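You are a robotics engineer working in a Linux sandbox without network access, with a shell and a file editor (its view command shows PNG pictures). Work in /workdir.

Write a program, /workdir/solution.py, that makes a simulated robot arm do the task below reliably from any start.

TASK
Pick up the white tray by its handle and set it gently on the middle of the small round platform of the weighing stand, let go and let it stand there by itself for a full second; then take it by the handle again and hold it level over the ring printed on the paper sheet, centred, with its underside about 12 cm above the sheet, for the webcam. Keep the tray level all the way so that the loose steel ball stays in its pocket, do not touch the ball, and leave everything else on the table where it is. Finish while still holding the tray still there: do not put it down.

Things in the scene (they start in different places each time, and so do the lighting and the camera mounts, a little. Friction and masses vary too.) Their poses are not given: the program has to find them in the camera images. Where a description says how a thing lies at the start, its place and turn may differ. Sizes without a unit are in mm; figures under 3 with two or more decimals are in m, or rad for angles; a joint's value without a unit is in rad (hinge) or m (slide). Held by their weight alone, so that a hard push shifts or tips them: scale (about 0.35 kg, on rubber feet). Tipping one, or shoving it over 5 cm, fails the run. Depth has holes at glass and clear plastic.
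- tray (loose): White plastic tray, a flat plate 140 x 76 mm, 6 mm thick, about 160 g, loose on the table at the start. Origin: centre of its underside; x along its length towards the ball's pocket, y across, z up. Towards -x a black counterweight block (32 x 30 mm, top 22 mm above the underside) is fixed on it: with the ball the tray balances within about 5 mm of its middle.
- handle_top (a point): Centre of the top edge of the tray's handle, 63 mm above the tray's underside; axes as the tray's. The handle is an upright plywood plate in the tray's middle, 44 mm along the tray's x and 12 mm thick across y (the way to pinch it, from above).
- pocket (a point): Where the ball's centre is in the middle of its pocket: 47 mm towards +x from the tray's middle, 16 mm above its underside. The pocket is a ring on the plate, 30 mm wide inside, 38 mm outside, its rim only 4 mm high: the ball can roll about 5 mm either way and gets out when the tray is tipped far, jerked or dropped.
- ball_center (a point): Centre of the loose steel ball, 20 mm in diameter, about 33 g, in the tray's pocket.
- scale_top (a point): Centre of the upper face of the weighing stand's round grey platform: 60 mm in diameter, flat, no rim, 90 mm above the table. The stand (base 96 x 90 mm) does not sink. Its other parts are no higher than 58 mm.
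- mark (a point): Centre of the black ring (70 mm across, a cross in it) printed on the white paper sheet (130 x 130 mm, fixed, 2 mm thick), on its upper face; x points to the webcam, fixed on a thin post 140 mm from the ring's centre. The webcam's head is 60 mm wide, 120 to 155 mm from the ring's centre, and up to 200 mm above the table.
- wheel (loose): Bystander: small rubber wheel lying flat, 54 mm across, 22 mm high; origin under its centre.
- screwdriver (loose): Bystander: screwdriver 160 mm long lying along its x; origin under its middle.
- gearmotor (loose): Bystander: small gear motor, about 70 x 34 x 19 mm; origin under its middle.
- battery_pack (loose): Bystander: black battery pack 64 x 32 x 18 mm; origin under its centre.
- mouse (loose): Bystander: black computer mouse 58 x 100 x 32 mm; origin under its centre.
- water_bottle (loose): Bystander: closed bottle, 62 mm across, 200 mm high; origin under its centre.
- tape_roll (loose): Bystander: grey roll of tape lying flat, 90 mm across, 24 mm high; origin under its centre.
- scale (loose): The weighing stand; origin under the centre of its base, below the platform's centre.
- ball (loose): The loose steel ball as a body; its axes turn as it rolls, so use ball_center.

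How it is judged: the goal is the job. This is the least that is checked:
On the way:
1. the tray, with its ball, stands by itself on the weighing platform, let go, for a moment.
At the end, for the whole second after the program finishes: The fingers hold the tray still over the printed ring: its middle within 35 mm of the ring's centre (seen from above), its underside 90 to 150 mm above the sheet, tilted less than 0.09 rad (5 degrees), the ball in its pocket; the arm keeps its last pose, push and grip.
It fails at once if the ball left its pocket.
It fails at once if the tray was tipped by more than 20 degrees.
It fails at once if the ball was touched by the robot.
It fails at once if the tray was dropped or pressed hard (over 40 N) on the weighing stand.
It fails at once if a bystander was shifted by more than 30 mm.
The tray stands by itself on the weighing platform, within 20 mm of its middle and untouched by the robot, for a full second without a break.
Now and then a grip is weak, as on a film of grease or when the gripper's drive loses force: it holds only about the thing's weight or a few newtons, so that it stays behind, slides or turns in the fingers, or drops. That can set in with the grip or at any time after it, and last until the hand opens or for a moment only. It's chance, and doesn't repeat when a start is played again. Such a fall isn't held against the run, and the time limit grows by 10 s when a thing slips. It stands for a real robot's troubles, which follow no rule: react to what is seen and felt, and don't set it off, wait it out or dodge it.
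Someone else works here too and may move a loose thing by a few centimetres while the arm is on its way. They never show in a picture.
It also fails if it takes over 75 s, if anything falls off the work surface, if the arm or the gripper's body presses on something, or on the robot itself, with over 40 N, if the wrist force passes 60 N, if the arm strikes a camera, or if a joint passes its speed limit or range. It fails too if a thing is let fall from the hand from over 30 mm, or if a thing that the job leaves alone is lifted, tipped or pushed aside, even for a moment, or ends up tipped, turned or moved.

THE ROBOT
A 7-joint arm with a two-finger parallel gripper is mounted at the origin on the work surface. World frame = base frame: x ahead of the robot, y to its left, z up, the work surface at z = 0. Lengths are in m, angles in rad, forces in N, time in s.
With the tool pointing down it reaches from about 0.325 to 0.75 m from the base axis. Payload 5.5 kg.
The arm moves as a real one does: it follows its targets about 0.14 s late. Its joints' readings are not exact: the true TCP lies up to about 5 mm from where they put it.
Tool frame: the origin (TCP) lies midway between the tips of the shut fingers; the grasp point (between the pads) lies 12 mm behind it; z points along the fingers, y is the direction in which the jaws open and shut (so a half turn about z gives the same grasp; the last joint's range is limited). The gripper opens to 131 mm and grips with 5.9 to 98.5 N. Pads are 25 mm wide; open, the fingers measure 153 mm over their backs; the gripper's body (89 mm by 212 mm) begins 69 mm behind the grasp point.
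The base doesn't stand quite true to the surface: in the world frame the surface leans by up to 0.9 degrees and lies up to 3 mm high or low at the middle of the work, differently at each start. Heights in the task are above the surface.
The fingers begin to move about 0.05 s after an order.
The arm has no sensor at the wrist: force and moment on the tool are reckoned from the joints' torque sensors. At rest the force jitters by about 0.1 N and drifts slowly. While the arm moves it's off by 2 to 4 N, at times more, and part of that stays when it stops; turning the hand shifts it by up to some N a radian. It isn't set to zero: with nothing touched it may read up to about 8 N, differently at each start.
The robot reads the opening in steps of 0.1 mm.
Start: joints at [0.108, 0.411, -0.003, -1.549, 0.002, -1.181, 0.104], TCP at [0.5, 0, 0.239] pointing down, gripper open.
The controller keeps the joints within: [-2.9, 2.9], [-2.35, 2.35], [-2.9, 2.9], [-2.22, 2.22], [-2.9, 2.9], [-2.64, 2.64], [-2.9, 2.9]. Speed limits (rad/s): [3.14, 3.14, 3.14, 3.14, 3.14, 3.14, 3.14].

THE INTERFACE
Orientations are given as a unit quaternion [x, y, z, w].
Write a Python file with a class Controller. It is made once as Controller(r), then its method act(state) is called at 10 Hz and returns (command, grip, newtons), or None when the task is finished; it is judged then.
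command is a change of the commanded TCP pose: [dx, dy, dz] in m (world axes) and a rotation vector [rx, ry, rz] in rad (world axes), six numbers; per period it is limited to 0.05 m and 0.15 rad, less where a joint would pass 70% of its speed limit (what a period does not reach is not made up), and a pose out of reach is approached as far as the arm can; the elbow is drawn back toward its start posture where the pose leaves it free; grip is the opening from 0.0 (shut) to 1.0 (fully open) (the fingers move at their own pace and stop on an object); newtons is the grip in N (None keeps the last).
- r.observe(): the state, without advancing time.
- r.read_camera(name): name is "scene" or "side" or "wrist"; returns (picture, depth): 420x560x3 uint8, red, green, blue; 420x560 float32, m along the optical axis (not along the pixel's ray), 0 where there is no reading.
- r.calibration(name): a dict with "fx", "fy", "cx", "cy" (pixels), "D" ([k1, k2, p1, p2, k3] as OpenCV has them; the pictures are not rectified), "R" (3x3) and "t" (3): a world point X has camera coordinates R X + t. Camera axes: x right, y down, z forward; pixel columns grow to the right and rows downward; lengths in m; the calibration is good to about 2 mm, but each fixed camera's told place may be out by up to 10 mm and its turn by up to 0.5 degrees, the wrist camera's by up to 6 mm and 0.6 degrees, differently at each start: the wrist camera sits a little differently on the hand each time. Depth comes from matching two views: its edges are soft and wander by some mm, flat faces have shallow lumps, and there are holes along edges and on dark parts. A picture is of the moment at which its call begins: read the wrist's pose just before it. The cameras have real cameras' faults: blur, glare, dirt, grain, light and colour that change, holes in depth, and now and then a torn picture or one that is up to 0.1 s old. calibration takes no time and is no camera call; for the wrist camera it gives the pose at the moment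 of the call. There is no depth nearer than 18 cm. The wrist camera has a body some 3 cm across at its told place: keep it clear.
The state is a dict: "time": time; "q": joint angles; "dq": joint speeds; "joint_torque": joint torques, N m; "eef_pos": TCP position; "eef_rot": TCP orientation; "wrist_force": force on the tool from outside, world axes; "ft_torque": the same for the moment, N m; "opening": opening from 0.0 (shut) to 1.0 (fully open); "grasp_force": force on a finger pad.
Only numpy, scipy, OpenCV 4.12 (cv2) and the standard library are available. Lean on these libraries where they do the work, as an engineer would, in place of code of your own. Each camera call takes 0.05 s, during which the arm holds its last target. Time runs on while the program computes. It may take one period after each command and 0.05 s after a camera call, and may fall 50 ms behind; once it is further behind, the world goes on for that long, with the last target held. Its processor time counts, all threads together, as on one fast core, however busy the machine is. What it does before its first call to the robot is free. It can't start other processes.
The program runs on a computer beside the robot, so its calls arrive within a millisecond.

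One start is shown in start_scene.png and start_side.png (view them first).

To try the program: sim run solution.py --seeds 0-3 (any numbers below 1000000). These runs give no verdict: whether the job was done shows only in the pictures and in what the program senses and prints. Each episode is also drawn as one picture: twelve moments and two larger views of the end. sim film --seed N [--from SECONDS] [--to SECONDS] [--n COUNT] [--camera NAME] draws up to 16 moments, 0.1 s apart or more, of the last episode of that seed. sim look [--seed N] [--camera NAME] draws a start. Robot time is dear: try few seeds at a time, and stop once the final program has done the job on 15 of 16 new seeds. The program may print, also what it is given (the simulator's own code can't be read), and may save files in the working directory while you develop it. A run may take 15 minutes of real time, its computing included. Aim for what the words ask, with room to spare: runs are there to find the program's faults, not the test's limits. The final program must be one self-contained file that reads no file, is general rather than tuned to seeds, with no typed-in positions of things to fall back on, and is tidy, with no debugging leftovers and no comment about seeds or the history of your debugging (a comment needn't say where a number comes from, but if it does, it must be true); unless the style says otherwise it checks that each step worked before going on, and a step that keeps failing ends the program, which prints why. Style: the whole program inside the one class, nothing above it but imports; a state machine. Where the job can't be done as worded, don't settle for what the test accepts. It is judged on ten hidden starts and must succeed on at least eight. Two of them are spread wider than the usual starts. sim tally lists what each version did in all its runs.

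View /workdir/start_scene.png

View /workdir/start_side.png

```bash
cd /workdir; ls -la; sim --help; sim run --help; sim look --help; sim film --help; nproc; python3 -c "import cv2,scipy,numpy;print(cv2.__version__,scipy.__version__,numpy.__version__)"; python3 -c "import matplotlib"
```

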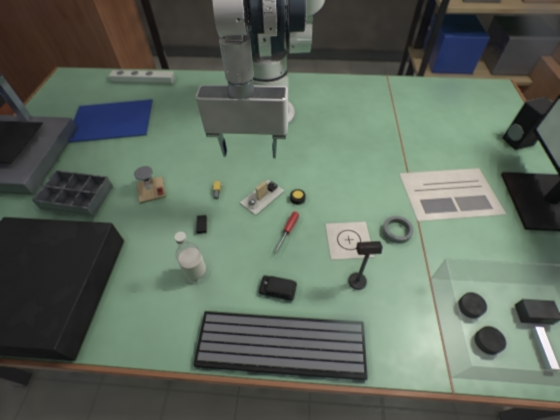

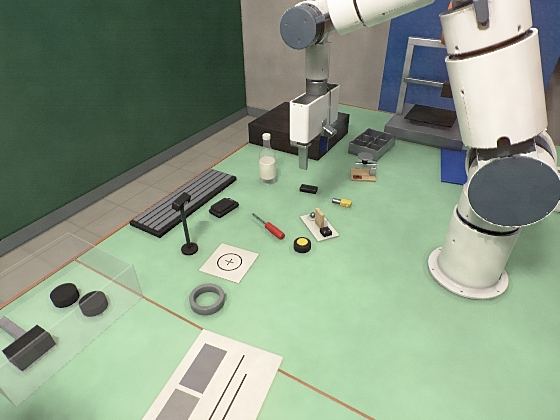

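```text
total 560
drwxr-xr-x  3 agent agent   4096 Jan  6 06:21 .
drwxr-xr-x 23 root  root    4096 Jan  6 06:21 ..
drwxr-xr-x  2 agent agent   4096 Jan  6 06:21 pics
-rw-r--r--  1 agent agent 218768 Jan  1  1970 start_scene.png
-rw-r--r--  1 agent agent 337739 Jan  1  1970 start_side.png
usage: sim [-h] {run,look,film,tally} ...

positional arguments:
  {run,look,film,tally}

options:
  -h, --help            show this help message and exit
usage: sim run [-h] [--seeds SEEDS] [--film] program

positional arguments:
  program

options:
  -h, --help     show this help message and exit
  --seeds SEEDS
  --film
usage: sim look [-h] [--seed SEED] [--camera CAMERA]

options:
  -h, --help       show this help message and exit
  --seed SEED
  --camera CAMERA
usage: sim film [-h] [--seed SEED] [--from START] [--to STOP] [--n N]
                [--camera CAMERA]

options:
  -h, --help       show this help message and exit
  --seed SEED
  --from START
  --to STOP
  --n N
  --camera CAMERA
4
4.12.0 1.16.1 2.3.5
Traceback (most recent call last):
  File "<string>", line 1, in <module>
    import matplotlib
ModuleNotFoundError: No module named 'matplotlib'
```

```bash
cd /workdir; mkdir -p data; cat > probe.py <<'E'
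import numpy as np, pickle, time, os
class Controller:
    def __init__(s,r):
        s.r=r; s.n=0
    def act(s,st):
        d={'st':st}
        for c in ['scene','side','wrist']:
            cal=s.r.calibration(c); im,dp=s.r.read_camera(c); d[c]=(im,dp,cal)
        k=len(os.listdir('/workdir/data'))
        pickle.dump(d,open(f'/workdir/data/p{k}.pkl','wb'))
        print(k,st); 
        for c in ['scene','side','wrist']:
            cal=d[c][2]; print(c,cal,-np.array(cal['R']).T@cal['t'])
        return None
E
sim run probe.py --seeds 0-3; ls data pics
```

```text
seed 0: ran (1.45 s)
  peaks (forces smoothed over 0.04 s; joint_speed as a share of its limit): {'wrist_N': 0.68, 'joint_speed': 0.0}
  printed:
    2 {'time': 0.0, 'q': array([ 0.10774097,  0.41832378, -0.00196416, -1.55596356,  0.00279957,
           -1.1810926 ,  0.10391577]), 'dq': array([-4.81327718e-03, -8.87156266e-05, -3.85964652e-03,  1.88015470e-04,
            1.08784047e-03,  3.55025406e-03,  2.45885906e-04]), 'joint_torque': array([-1.31292573e+00, -5.88596654e+01, -6.37867067e+00,  2.17547623e+01,
           -2.45121132e+00, -7.57704010e-01, -4.79872935e-02]), 'eef_pos': array([0.49567604, 0.00081846, 0.23269736]), 'eef_rot': array([ 9.99975734e-01,  4.71716819e-04, -6.94854300e-03, -1.65321864e-04]), 'wrist_force': array([ 1.90728844,  1.79799653, -2.89249493]), 'ft_torque': array([ 0.16648331, -0.29591845, -0.07590399]), 'grasp_force': 0.0, 'opening': 1.0}
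    scene {'fx': 342.6325, 'fy': 342.23875, 'cx': 279.8675, 'cy': 208.63375, 'D': array([-0.05389,  0.05909, -0.00084,  0.00067, -0.01916]), 'R': array([[-0.12772716,  0.99165918,  0.0172583 ],
           [ 0.78345513,  0.11154986, -0.61135479],
           [-0.60818075, -0.06456551, -0.79116842]]), 't': array([-0.02157788, -0.39729265,  1.45068639])} [1.19078442 0.15938015 0.90522289]
    side {'fx': 378.0991666666667, 'fy': 377.6208333333334, 'cx': 283.57166666666666, 'cy': 209.75083333333333, 'D': array([-0.0562 ,  0.06441,  0.0006 ,  0.00081, -0.02084]), 'R': array([[-0.85661691, -0.51578977,  0.01297621],
           [-0.30497886,  0.48589855, -0.81907905],
           [ 0.41616747, -0.70559444, -0.57353389]]), 't': array([0.53003735, 0.19739133, 1.0654392 ])} [0.07083799 0.92924365 0.76586672]
    wrist {'fx': 375.22333333333336, 'fy': 377.75500000000005, 'cx': 279.5, 'cy': 209.5, 'D': array([-0.06538,  0.06   ,  0.     ,  0.     ,  0.     ]), 'R': array([[-5.06149944e-04, -9.99999683e-01,  6.15203413e-04],
           [-9.64708277e-01,  6.50282720e-04,  2.63320179e-01],
           [-2.63320495e-01, -4.60212331e-04, -9.64708300e-01]]), 't': array([0.00274776, 0.44338972, 0.54966327])} [0.57248073 0.00271239 0.41350957]
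seed 1: ran (1.45 s)
  peaks (forces smoothed over 0.04 s; joint_speed as a share of its limit): {'wrist_N': 0.67, 'joint_speed': 0.0}
  printed:
    1 {'time': 0.0, 'q': array([ 0.10772114,  0.41823057, -0.00206534, -1.55601262,  0.00279162,
           -1.18109874,  0.10389202]), 'dq': array([-0.0045608 ,  0.0009169 ,  0.00146033,  0.0022818 ,  0.00087385,
            0.00165145,  0.00127711]), 'joint_torque': array([  1.44768112, -57.08923798,  -3.29117963,  22.4766029 ,
            -1.46717646,   0.06677372,  -0.2296699 ]), 'eef_pos': array([0.4956498 , 0.00075208, 0.23273544]), 'eef_rot': array([ 9.99975905e-01,  4.28848062e-04, -6.92705603e-03, -1.43806439e-04]), 'wrist_force': array([-0.24827822, -3.04580687, -0.78180019]), 'ft_torque': array([-0.05703989,  0.05550626, -0.24424437]), 'grasp_force': 0.0, 'opening': 1.0}
    scene {'fx': 342.6325, 'fy': 342.23875, 'cx': 279.8675, 'cy': 208.63375, 'D': array([-0.05389,  0.05909, -0.00084,  0.00067, -0.01916]), 'R': array([[-0.08239807,  0.9965618 ,  0.00866767],
           [ 0.77047897,  0.06921663, -0.63369647],
           [-0.63211764, -0.0455371 , -0.77353323]]), 't': array([-0.05492234, -0.3993758 ,  1.42774825])} [1.20569002 0.14739248 0.85180373]
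    side {'fx': 378.0991666666667, 'fy': 377.6208333333334, 'cx': 283.57166666666666, 'cy': 209.75083333333333, 'D': array([-0.0562 ,  0.06441,  0.0006 ,  0.00081, -0.02084]), 'R': array([[-0.87119037, -0.49091864, -0.00512108],
           [-0.27925678,  0.50409784, -0.81725212],
           [ 0.40378582, -0.71055208, -0.57625754]]), 't': array([0.54005814, 0.17766489, 1.09012775])} [0.07992944 0.95015667 0.77615702]
    wrist {'fx': 375.22333333333336, 'fy': 377.75500000000005, 'cx': 279.5, 'cy': 209.5, 'D': array([-0.06538,  0.06   ,  0.     ,  0.     ,  0.     ]), 'R': array([[-6.08497111e-04, -9.99999600e-01,  6.55415581e-04],
           [-9.64715853e-01,  7.59592878e-04,  2.63292131e-01],
           [-2.63292523e-01, -4.72077301e-04, -9.64715929e-01]]), 't': array([0.00272802, 0.44336088, 0.5496807 ])} [0.57244575 0.00265074 0.41355051]
seed 2: ran (1.45 s)
  peaks (forces smoothed over 0.04 s; joint_speed as a share of its limit): {'wrist_N': 0.65, 'joint_speed': 0.0}
  printed:
    3 {'time': 0.0, 'q': array([ 0.10777454,  0.41836028, -0.00195392, -1.55595539,  0.00279257,
           -1.18104375,  0.10390059]), 'dq': array([-0.00014879,  0.00181385,  0.00011309, -0.00239577,  0.00085058,
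            0.00052647,  0.00030841]), 'joint_torque': array([-4.76534312e-01, -5.91241025e+01, -5.51765160e+00,  2.26837460e+01,
           -2.28243302e+00, -2.04886778e-01, -1.17533834e-02]), 'eef_pos': array([0.49569597, 0.00083986, 0.23268145]), 'eef_rot': array([ 9.99975791e-01,  5.02107199e-04, -6.93822118e-03, -1.65108542e-04]), 'wrist_force': array([-0.15930193, -0.06572786, -2.83666853]), 'ft_torque': array([ 0.22080039, -0.0189245 , -0.01586848]), 'grasp_force': 0.0, 'opening': 1.0}
    scene {'fx': 342.6325, 'fy': 342.23875, 'cx': 279.8675, 'cy': 208.63375, 'D': array([-0.05389,  0.05909, -0.00084,  0.00067, -0.01916]), 'R': array([[-1.34434652e-01,  9.90922457e-01, -8.78548326e-05],
           [ 7.81442062e-01,  1.05960732e-01, -6.14915138e-01],
           [-6.09323911e-01, -8.27345563e-02, -7.88593282e-01]]), 't': array([-0.00335209, -0.41558145,  1.44738761])} [1.20623006 0.16710594 0.88585253]
    side {'fx': 378.0991666666667, 'fy': 377.6208333333334, 'cx': 283.57166666666666, 'cy': 209.75083333333333, 'D': array([-0.0562 ,  0.06441,  0.0006 ,  0.00081, -0.02084]), 'R': array([[-0.85851596, -0.51273285, -0.0074413 ],
           [-0.2917418 ,  0.50032138, -0.81520871],
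           [ 0.42170733, -0.69769875, -0.57911949]]), 't': array([0.54815575, 0.19755787, 1.09704954])} [0.06560252 0.94762513 0.80045266]
    wrist {'fx': 375.22333333333336, 'fy': 377.75500000000005, 'cx': 279.5, 'cy': 209.5, 'D': array([-0.06538,  0.06   ,  0.     ,  0.     ,  0.     ]), 'R': array([[-4.84296517e-04, -9.99999699e-01,  6.06504771e-04],
           [-9.64706400e-01,  6.26913289e-04,  2.63327114e-01],
           [-2.63327415e-01, -4.57570630e-04, -9.64706413e-01]]), 't': array([0.00275434, 0.44340385, 0.54965036])} [0.57249387 0.00272787 0.4134893 ]
seed 3: ran (1.45 s)
  peaks (forces smoothed over 0.04 s; joint_speed as a share of its limit): {'wrist_N': 0.66, 'joint_speed': 0.0}
  printed:
    0 {'time': 0.0, 'q': array([ 0.10763667,  0.41844871, -0.00197789, -1.55592395,  0.00279834,
           -1.1810261 ,  0.10390392]), 'dq': array([-2.04054441e-03,  2.54416664e-03, -1.72374422e-03, -1.93048216e-03,
           -4.74176495e-04, -1.35776979e-03, -1.65824199e-05]), 'joint_torque': array([ -0.31415869, -57.58571308,  -5.59259301,  20.47003849,
            -1.82157302,  -0.60806374,   0.06948894]), 'eef_pos': array([0.4957055 , 0.00076249, 0.23264899]), 'eef_rot': array([ 9.99975695e-01,  4.19388389e-04, -6.95751363e-03, -1.61294339e-04]), 'wrist_force': array([1.25354745, 0.87768828, 1.84123022]), 'ft_torque': array([ 0.03721536, -0.15898613,  0.0370044 ]), 'grasp_force': 0.0, 'opening': 1.0}
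    scene {'fx': 342.6325, 'fy': 342.23875, 'cx': 279.8675, 'cy': 208.63375, 'D': array([-0.05389,  0.05909, -0.00084,  0.00067, -0.01916]), 'R': array([[-0.12164323,  0.99256506, -0.0041858 ],
           [ 0.79182558,  0.09449712, -0.60339252],
           [-0.59851079, -0.07671304, -0.79743335]]), 't': array([-0.00755976, -0.42306659,  1.43987741])} [1.19585753 0.15793951 0.8928994 ]
    side {'fx': 378.0991666666667, 'fy': 377.6208333333334, 'cx': 283.57166666666666, 'cy': 209.75083333333333, 'D': array([-0.0562 ,  0.06441,  0.0006 ,  0.00081, -0.02084]), 'R': array([[-0.86447933, -0.50265129, -0.00414314],
           [-0.26666661,  0.46557936, -0.84387486],
           [ 0.42610374, -0.72840754, -0.53652405]]), 't': array([0.5192669 , 0.19820009, 1.08634717])} [0.03885226 0.96003578 0.75225885]
    wrist {'fx': 375.22333333333336, 'fy': 377.75500000000005, 'cx': 279.5, 'cy': 209.5, 'D': array([-0.06538,  0.06   ,  0.     ,  0.     ,  0.     ]), 'R': array([[-6.10953870e-04, -9.99999612e-01,  6.34239519e-04],
           [-9.64700713e-01,  7.56413387e-04,  2.63347608e-01],
           [-2.63347985e-01, -4.50958076e-04, -9.64700801e-01]]), 't': array([0.00273522, 0.44341962, 0.54963807])} [0.57251497 0.00264768 0.41346105]
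4 run
data:
p0.pkl
p1.pkl
p2.pkl
p3.pkl

pics:
```

```bash
cd /workdir; cat > v.py <<'E'
import pickle,cv2,numpy as np
rows=[]
for k in range(4):
    d=pickle.load(open(f'data/p{k}.pkl','rb'))
    rows.append(np.hstack([d[c][0][:,:,::-1] for c in ['scene','side','wrist']]))
cv2.imwrite('a.png',np.vstack(rows))
d=pickle.load(open(f'data/p0.pkl','rb'))
def cm(dp,a,b):
    o=cv2.applyColorMap(np.clip((dp-a)/(b-a)*255,0,255).astype(np.uint8),cv2.COLORMAP_TURBO);o[dp==0]=0;return o
cv2.imwrite('b.png',cv2.resize(np.hstack([d['wrist'][0][:,:,::-1],cm(d['wrist'][1],.3,.5)]),None,fx=1.6,fy=1.6))
E
python3 v.py
```

View /workdir/a.png

View /workdir/b.png

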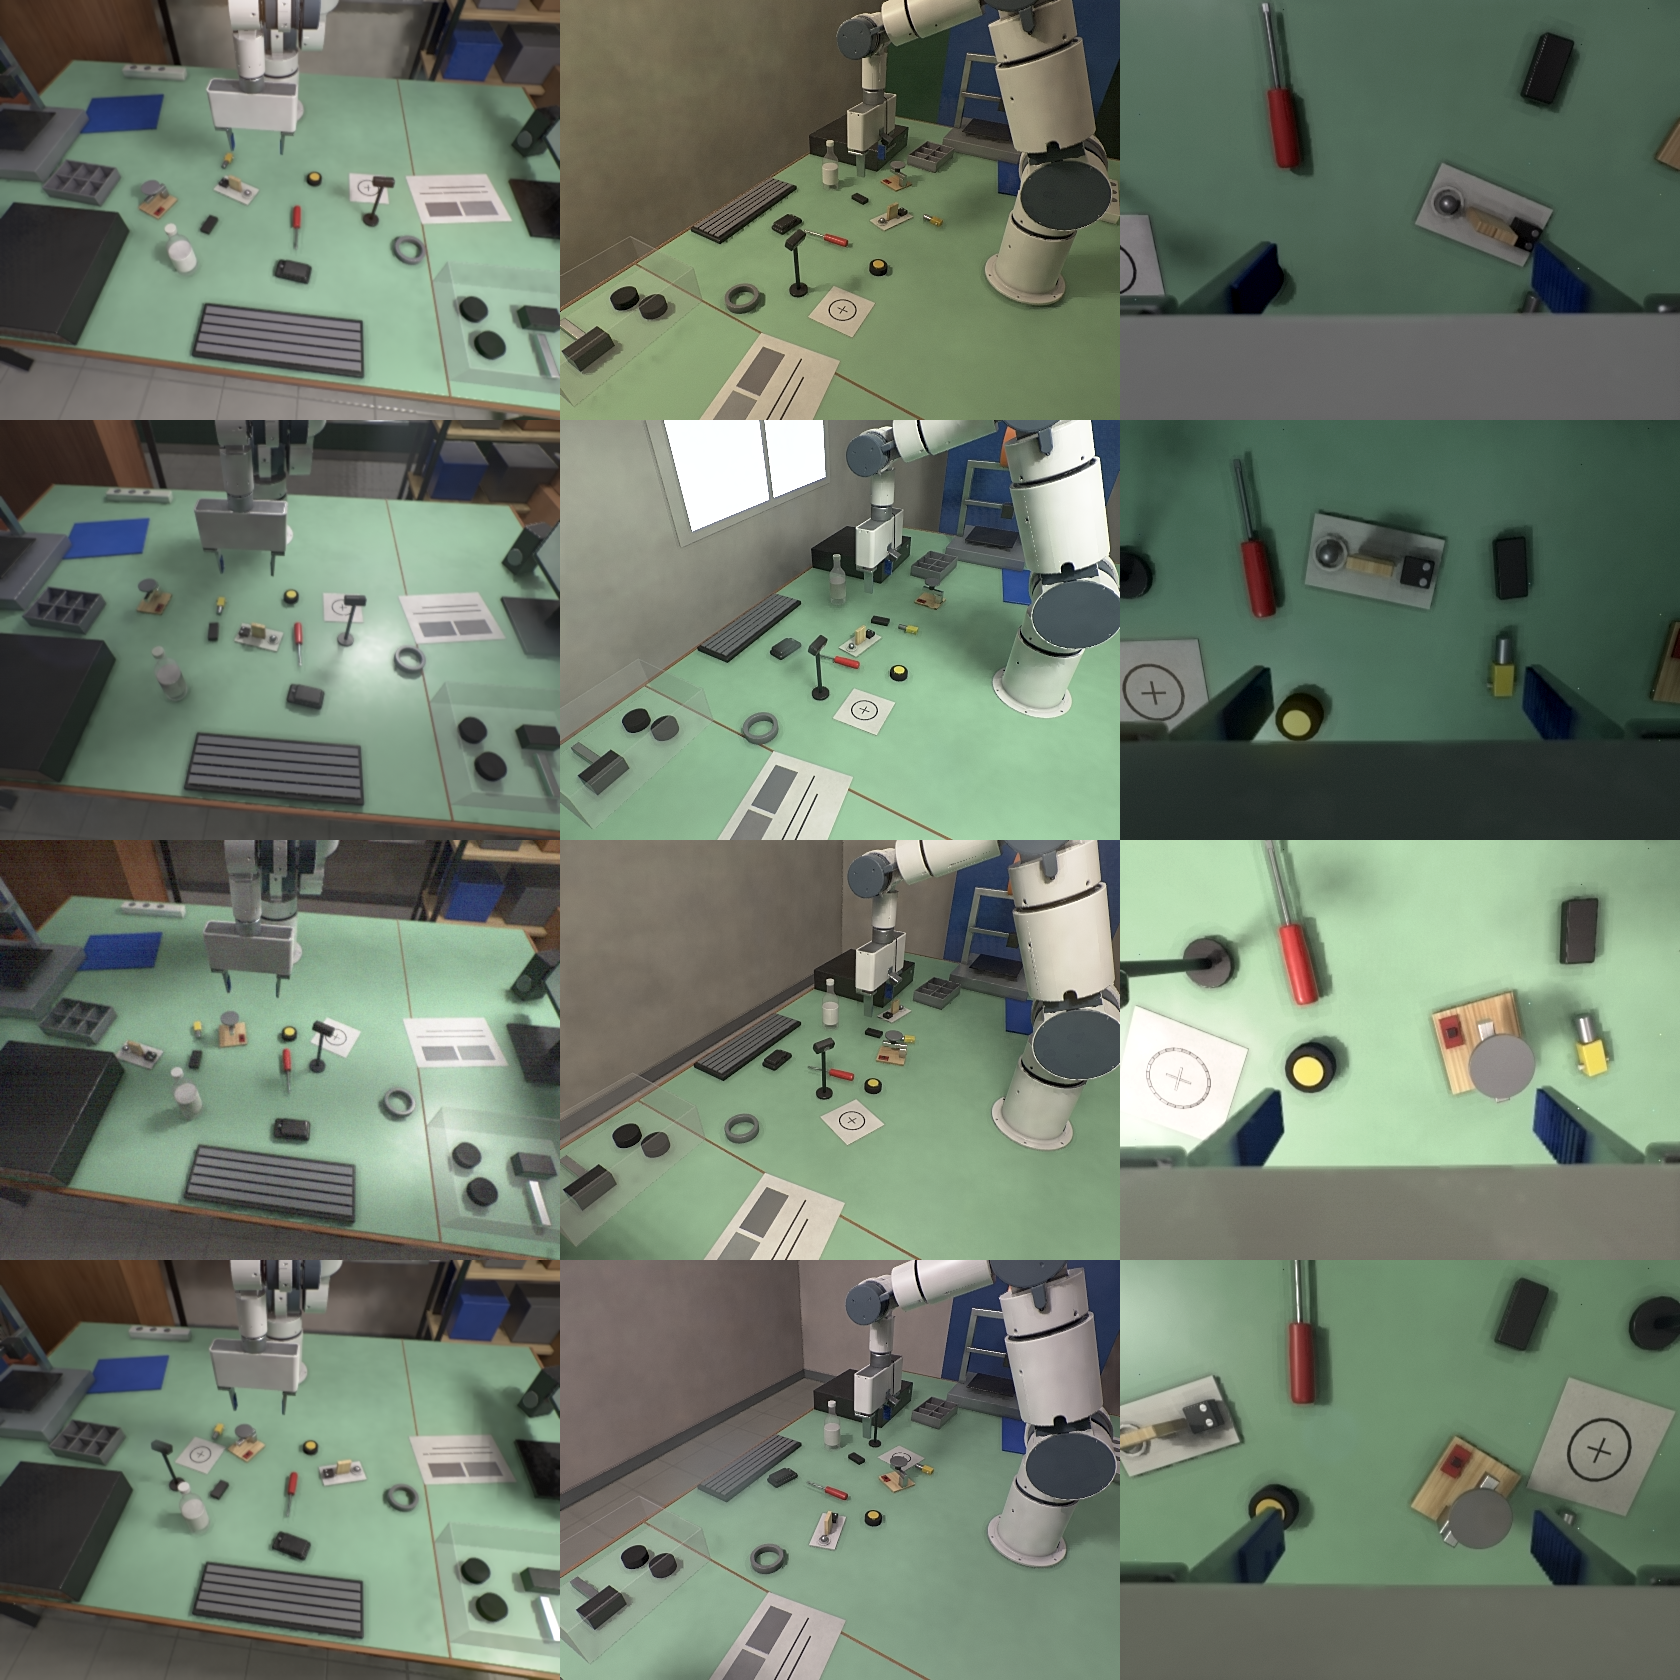

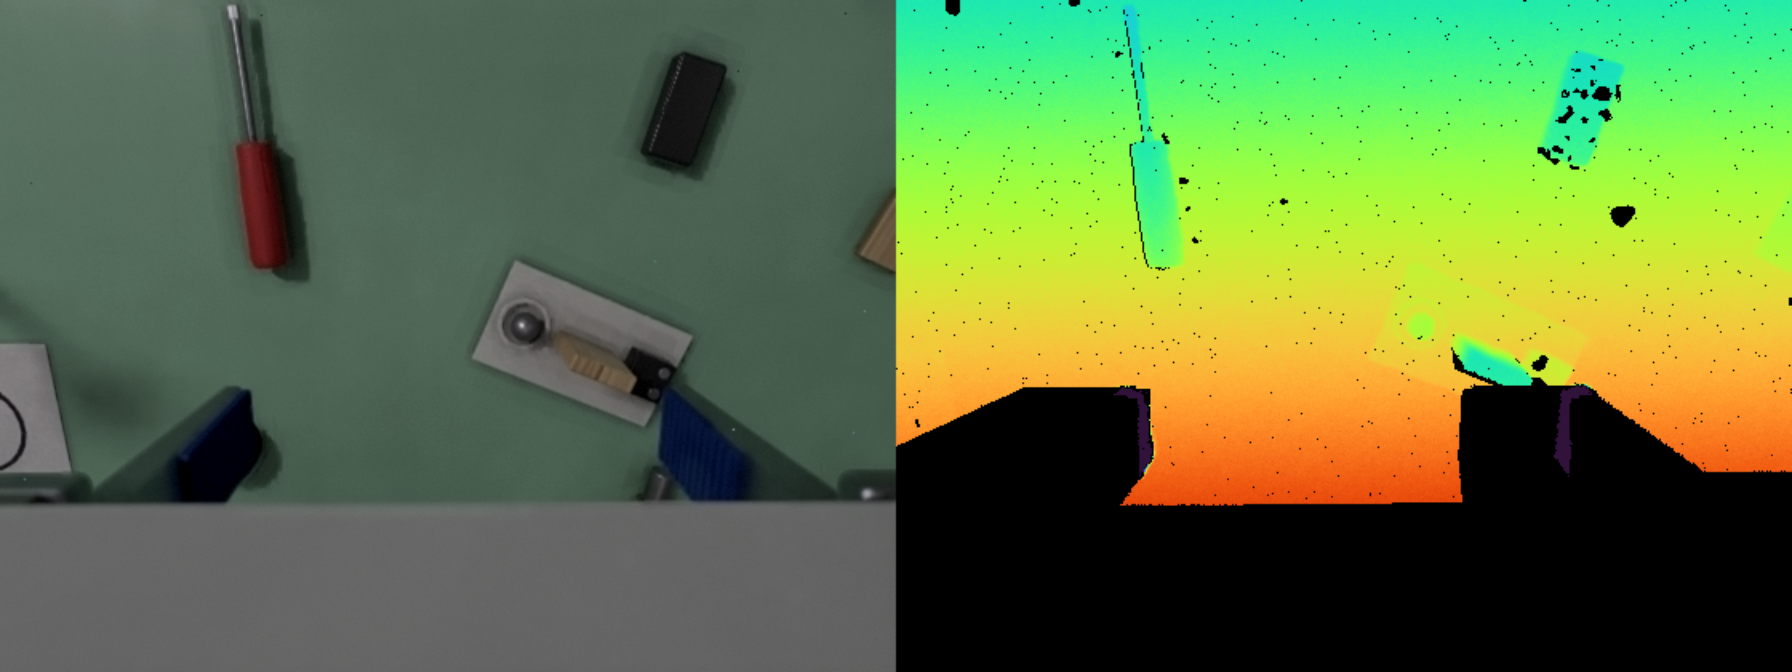

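```bash
cd /workdir; for s in 4 5 6 7 8 9 10 11 12 13 14 15; do sim look --seed $s --camera scene; done; ls pics . 
```

```text
picture: /workdir/pics/look_1.png
picture: /workdir/pics/look_2.png
picture: /workdir/pics/look_3.png
picture: /workdir/pics/look_4.png
picture: /workdir/pics/look_5.png
picture: /workdir/pics/look_6.png
picture: /workdir/pics/look_7.png
picture: /workdir/pics/look_8.png
picture: /workdir/pics/look_9.png
picture: /workdir/pics/look_10.png
picture: /workdir/pics/look_11.png
picture: /workdir/pics/look_12.png
.:
a.png
b.png
data
pics
probe.py
start_scene.png
start_side.png
v.py

pics:
look_1.png
look_10.png
look_11.png
look_12.png
look_2.png
look_3.png
look_4.png
look_5.png
look_6.png
look_7.png
look_8.png
look_9.png
```

```bash
cd /workdir; python3 -c "
import cv2,numpy as np
I=[cv2.imread(f'pics/look_{i}.png') for i in range(1,13)];print(I[0].shape)
I=[cv2.resize(i[90:330,80:480],None,fx=1.5,fy=1.5) for i in I]
cv2.imwrite('a.png',np.vstack([np.hstack(I[k:k+3]) for k in range(0,12,3)]))"
```

View /workdir/a.png

```text
(420, 560, 3)
```

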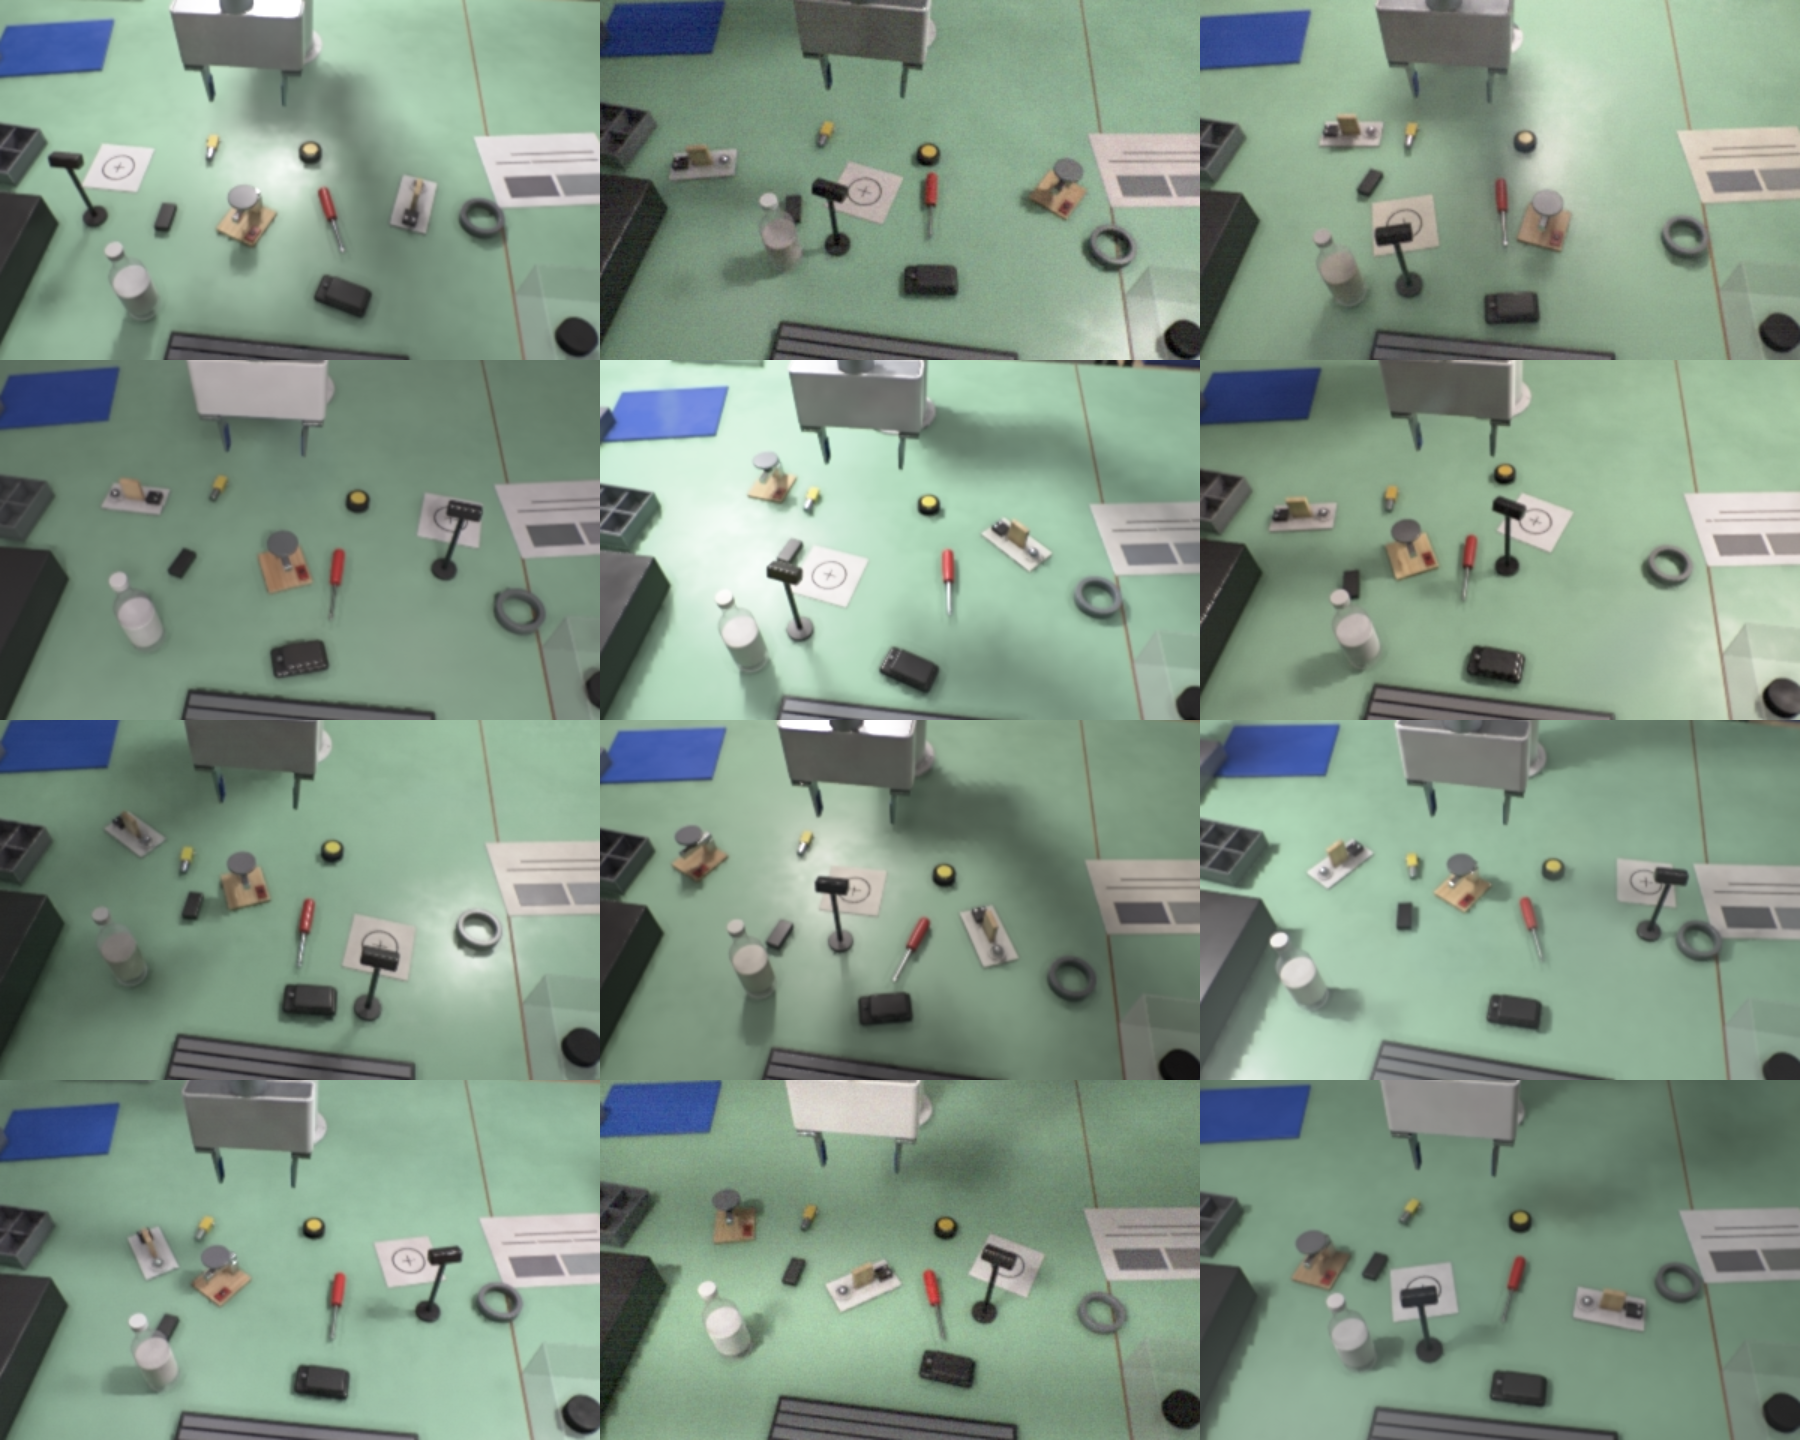

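```bash
cd /workdir; rm -rf data; mkdir data; cat > probe.py <<'E'
import numpy as np, pickle, time, os
from scipy.spatial.transform import Rotation as Rot
class Controller:
    def __init__(s,r):
        s.r=r; s.g=None; s.log=[]; s.frames=[]
    def snap(s,cams):
        for c in cams:
            st=s.r.observe(); cal=s.r.calibration(c); im,dp=s.r.read_camera(c); s.frames.append((c,im,dp,cal,st))
    def move(s,p,yaw,grip,T):
        R1=Rot.from_euler('z',yaw)*Rot.from_quat([1,0,0,0]); p0=s.p.copy(); rv=(R1*s.R.inv()).as_rotvec()
        n=int(T*10); last=0
        for i in range(1,n+1):
            u=i/n; u=u**3*(10-15*u+6*u*u)
            yield (np.r_[(p-p0)*(u-last),rv*(u-last)],grip,30); last=u
        s.p=np.array(p); s.R=R1
        for i in range(5): yield (np.zeros(6),grip,30)
        st=s.r.observe(); print(st['time'],st['eef_pos']-s.p,(Rot.from_quat(st['eef_rot'])*R1.inv()).as_rotvec(),st['q'],st['wrist_force'],st['opening'])
    def run(s,st):
        s.p=st['eef_pos'].copy(); s.R=Rot.from_quat(st['eef_rot'])
        s.snap(['scene','side','wrist'])
        for p,yaw,g in [([.5,0,.36],0,1),([.5,-.22,.36],0,1),([.5,.22,.36],0,1),([.5,.22,.26],1.,.4),([.5,0,.26],-1.,.4),([.45,-.24,.26],0,0.1)]:
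            yield from s.move(np.array(p),yaw,g,1.6)
            s.snap(['wrist'])
        s.snap(['scene','side'])
        pickle.dump((s.frames,s.log),open(f'/workdir/data/p{os.getpid()}_{int(time.time()*1000)%100000}.pkl','wb'))
    def act(s,st):
        s.log.append(st)
        if s.g is None: s.g=s.run(st)
        return next(s.g,None)
E
np=1 sim run probe.py --seeds 4-7; ls data pics
```

```text
seed 4: ran (14.45 s)
  peaks (forces smoothed over 0.04 s; joint_speed as a share of its limit): {'wrist_N': 1.7, 'joint_speed': 0.53}
  printed:
    2.25 [ 0.00345513 -0.00070139  0.00238422] [-0.0008829  -0.00697729 -0.00068711] [ 0.07016223  0.33361389  0.05008018 -1.29374665 -0.01812568 -1.50780417
      0.11919606] [-3.26184784 -1.25508644 -1.83362646] 1.0
    4.4 [ 0.0047406  -0.00089452  0.00240429] [-0.00102329 -0.00795424  0.00127597] [-0.35576178  0.44628321  0.06420165 -1.12414103 -0.02633372 -1.56406699
     -0.29914565] [-2.79294654  1.2607544  -0.13628226] 1.0
    6.55 [ 0.00416348 -0.00374817  0.00273823] [-0.00351412 -0.00905006 -0.00249459] [ 0.36916563  0.39683155  0.22010963 -1.19188316 -0.0923606  -1.55585642
      0.57603125] [-2.88567125 -1.07635962 -0.57528005] 1.0
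    8.7 [ 0.00279601 -0.00368587  0.00172203] [ 2.99779944e-03 -3.33433846e-03  4.59979301e-05] [ 0.35377639  0.42964445  0.22213914 -1.43342973 -0.09498878 -1.28465587
     -0.4172661 ] [ 0.78998318  0.18569913 -1.45180607] 0.4
    10.85 [ 0.00417405 -0.0026756   0.00188107] [-0.00538472 -0.00459244  0.3844632 ] [ 0.20426292  0.44717253 -0.15153652 -1.44748861  0.06390921 -1.24682203
      0.66292436] [-4.37495881  1.34872951  0.241709  ] 0.4
    13.0 [ 0.00346138 -0.00233808  0.00245799] [ 0.0004928  -0.00709614  0.38581433] [-0.40308406  0.41265127  0.01656085 -1.47089706 -0.00248711 -1.25246862
     -0.77297595] [-2.19076462  0.50647112  0.24578486] 0.1
seed 5: ran (14.45 s)
  peaks (forces smoothed over 0.04 s; joint_speed as a share of its limit): {'wrist_N': 1.84, 'joint_speed': 0.54}
  printed:
    2.25 [ 0.00431507 -0.00082629  0.00580685] [-0.0002903  -0.01388349 -0.00102702] [ 0.0700186   0.32902343  0.0496804  -1.29060682 -0.01799656 -1.50859395
      0.11895007] [-0.43517695 -3.85151582 -1.70121494] 1.0
    4.4 [ 0.00562047 -0.00102202  0.00585351] [-0.00045421 -0.01489611  0.00095096] [-0.35748476  0.44246419  0.06431059 -1.11971467 -0.02355209 -1.56584569
     -0.30055391] [-0.68688474 -3.66369537  0.5948509 ] 1.0
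    6.55 [ 0.00505002 -0.00387794  0.00618597] [-0.00294583 -0.01604526 -0.00286975] [ 0.36933979  0.3920604   0.22092858 -1.1900205  -0.0950354  -1.55627848
      0.57717722] [ 1.20205331 -1.83703718  0.19962298] 1.0
    8.7 [ 0.00361134 -0.00378215  0.00511006] [ 0.00926662 -0.0064406  -0.00037391] [ 0.34979659  0.42453029  0.22214464 -1.43063403 -0.08999052 -1.286397
     -0.42244862] [ 0.02259245 -3.36326592  0.666837  ] 0.4
    10.85 [ 0.00491116 -0.00281514  0.00529981] [-0.00999441 -0.0094308   0.3841255 ] [ 0.20813134  0.44196643 -0.15277414 -1.44625111  0.05949492 -1.24789036
      0.66744971] [ 2.43447924 -1.7023023  -0.02536184] 0.4
    13.0 [ 0.00425433 -0.00258538  0.0058961 ] [ 0.00232576 -0.01380123  0.38529625] [-0.40662234  0.40879778  0.01619657 -1.46541461  0.00321388 -1.25726528
     -0.77807107] [-1.18043921 -3.20213156  0.33688679] 0.1
seed 6: ran (14.45 s)
  peaks (forces smoothed over 0.04 s; joint_speed as a share of its limit): {'wrist_N': 1.84, 'joint_speed': 0.54}
  printed:
    2.25 [ 0.00431796 -0.0007406   0.00575798] [-0.00024399 -0.01379682 -0.00086945] [ 0.07009402  0.32909191  0.04975933 -1.29063086 -0.01797004 -1.50858345
      0.11894142] [-1.7455251   2.81060097 -0.83474434] 1.0
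    4.4 [ 0.00562452 -0.00092057  0.00580271] [-0.00038311 -0.01481462  0.00113107] [-0.35734607  0.4424654   0.06432408 -1.11984647 -0.02351497 -1.56581167
     -0.3005798 ] [-1.3953337   3.45551298 -0.49079355] 1.0
    6.55 [ 0.00504851 -0.0037828   0.00612912] [-0.00290895 -0.0159434  -0.00266871] [ 0.36940411  0.3922074   0.22101069 -1.18993817 -0.09501001 -1.5562887
      0.57710915] [-1.47322195  3.43980158  0.20859262] 1.0
    8.7 [ 0.00361602 -0.00367511  0.00506966] [ 0.00923818 -0.00635301 -0.00021516] [ 0.34988383  0.42470433  0.22228261 -1.43047161 -0.09006128 -1.28649037
     -0.42238993] [-3.80799479  3.44621733  1.68127864] 0.4
    10.85 [ 0.0049231  -0.00272079  0.00525493] [-0.00990564 -0.00943676  0.38431019] [ 0.20820766  0.44201381 -0.15271671 -1.44628307  0.05957041 -1.24781469
      0.66736823] [-0.81130971  2.06719659  2.1232716 ] 0.4
    13.0 [ 0.00427486 -0.00249269  0.00585044] [ 0.00236229 -0.01371988  0.38546487] [-0.40644684  0.4088359   0.01622379 -1.46549276  0.0031856  -1.25723556
     -0.77803082] [-1.83146188  2.10857184  2.32114429] 0.1
seed 7: ran (14.45 s)
  peaks (forces smoothed over 0.04 s; joint_speed as a share of its limit): {'wrist_N': 1.84, 'joint_speed': 0.54}
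  printed:
    2.25 [ 0.00430356 -0.00079549  0.00583543] [-0.00028939 -0.01390273 -0.00095358] [ 0.07006777  0.32896867  0.04970095 -1.29060159 -0.01800238 -1.50863505
      0.11894534] [-0.52101996 -2.38039433 -0.58235925] 1.0
    4.4 [ 0.00561598 -0.00098577  0.00587945] [-0.00043131 -0.01493241  0.00104369] [-0.35743607  0.44240038  0.06428661 -1.11973514 -0.02350527 -1.5658605
     -0.30061873] [-0.74970144 -1.8615432  -0.5870383 ] 1.0
    6.55 [ 0.00503824 -0.00385125  0.00621032] [-0.00293803 -0.01605504 -0.00278766] [ 0.36935828  0.39203424  0.22098086 -1.18998883 -0.09504867 -1.55632751
      0.57715868] [ 0.4297562  -2.18373458  2.16279184] 1.0
    8.7 [ 0.00358667 -0.00374065  0.00512966] [ 0.00929784 -0.0064154  -0.00029066] [ 0.34982462  0.42450114  0.22219236 -1.4306116  -0.08996177 -1.28645611
     -0.42247014] [-0.20076086 -3.18895628  0.39045133] 0.4
    10.85 [ 0.00490176 -0.00277477  0.00531775] [-0.0100134  -0.0094387   0.38423097] [ 0.20823845  0.44192689 -0.15278615 -1.44626346  0.05947502 -1.24790789
      0.66744569] [ 1.05057108 -2.03109293  0.07257378] 0.4
    13.0 [ 0.00426233 -0.00255881  0.00592773] [ 0.00232299 -0.01383946  0.38538447] [-0.40657043  0.40874327  0.01617835 -1.46540122  0.00324199 -1.25729999
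     -0.77813223] [ 0.21398532 -0.35390432  1.4678749 ] 0.1
seed 4 drawn, picture: /workdir/pics/film_8_4.png
seed 5 drawn, picture: /workdir/pics/film_8_5.png
seed 6 drawn, picture: /workdir/pics/film_8_6.png
seed 7 drawn, picture: /workdir/pics/film_8_7.png
4 run
data:
p2280_10149.pkl
p2281_10465.pkl
p2284_11068.pkl
p2285_11454.pkl

pics:
film_8_4.png
film_8_5.png
film_8_6.png
film_8_7.png
look_1.png
look_10.png
look_11.png
look_12.png
look_2.png
look_3.png
look_4.png
look_5.png
look_6.png
look_7.png
look_8.png
look_9.png
```

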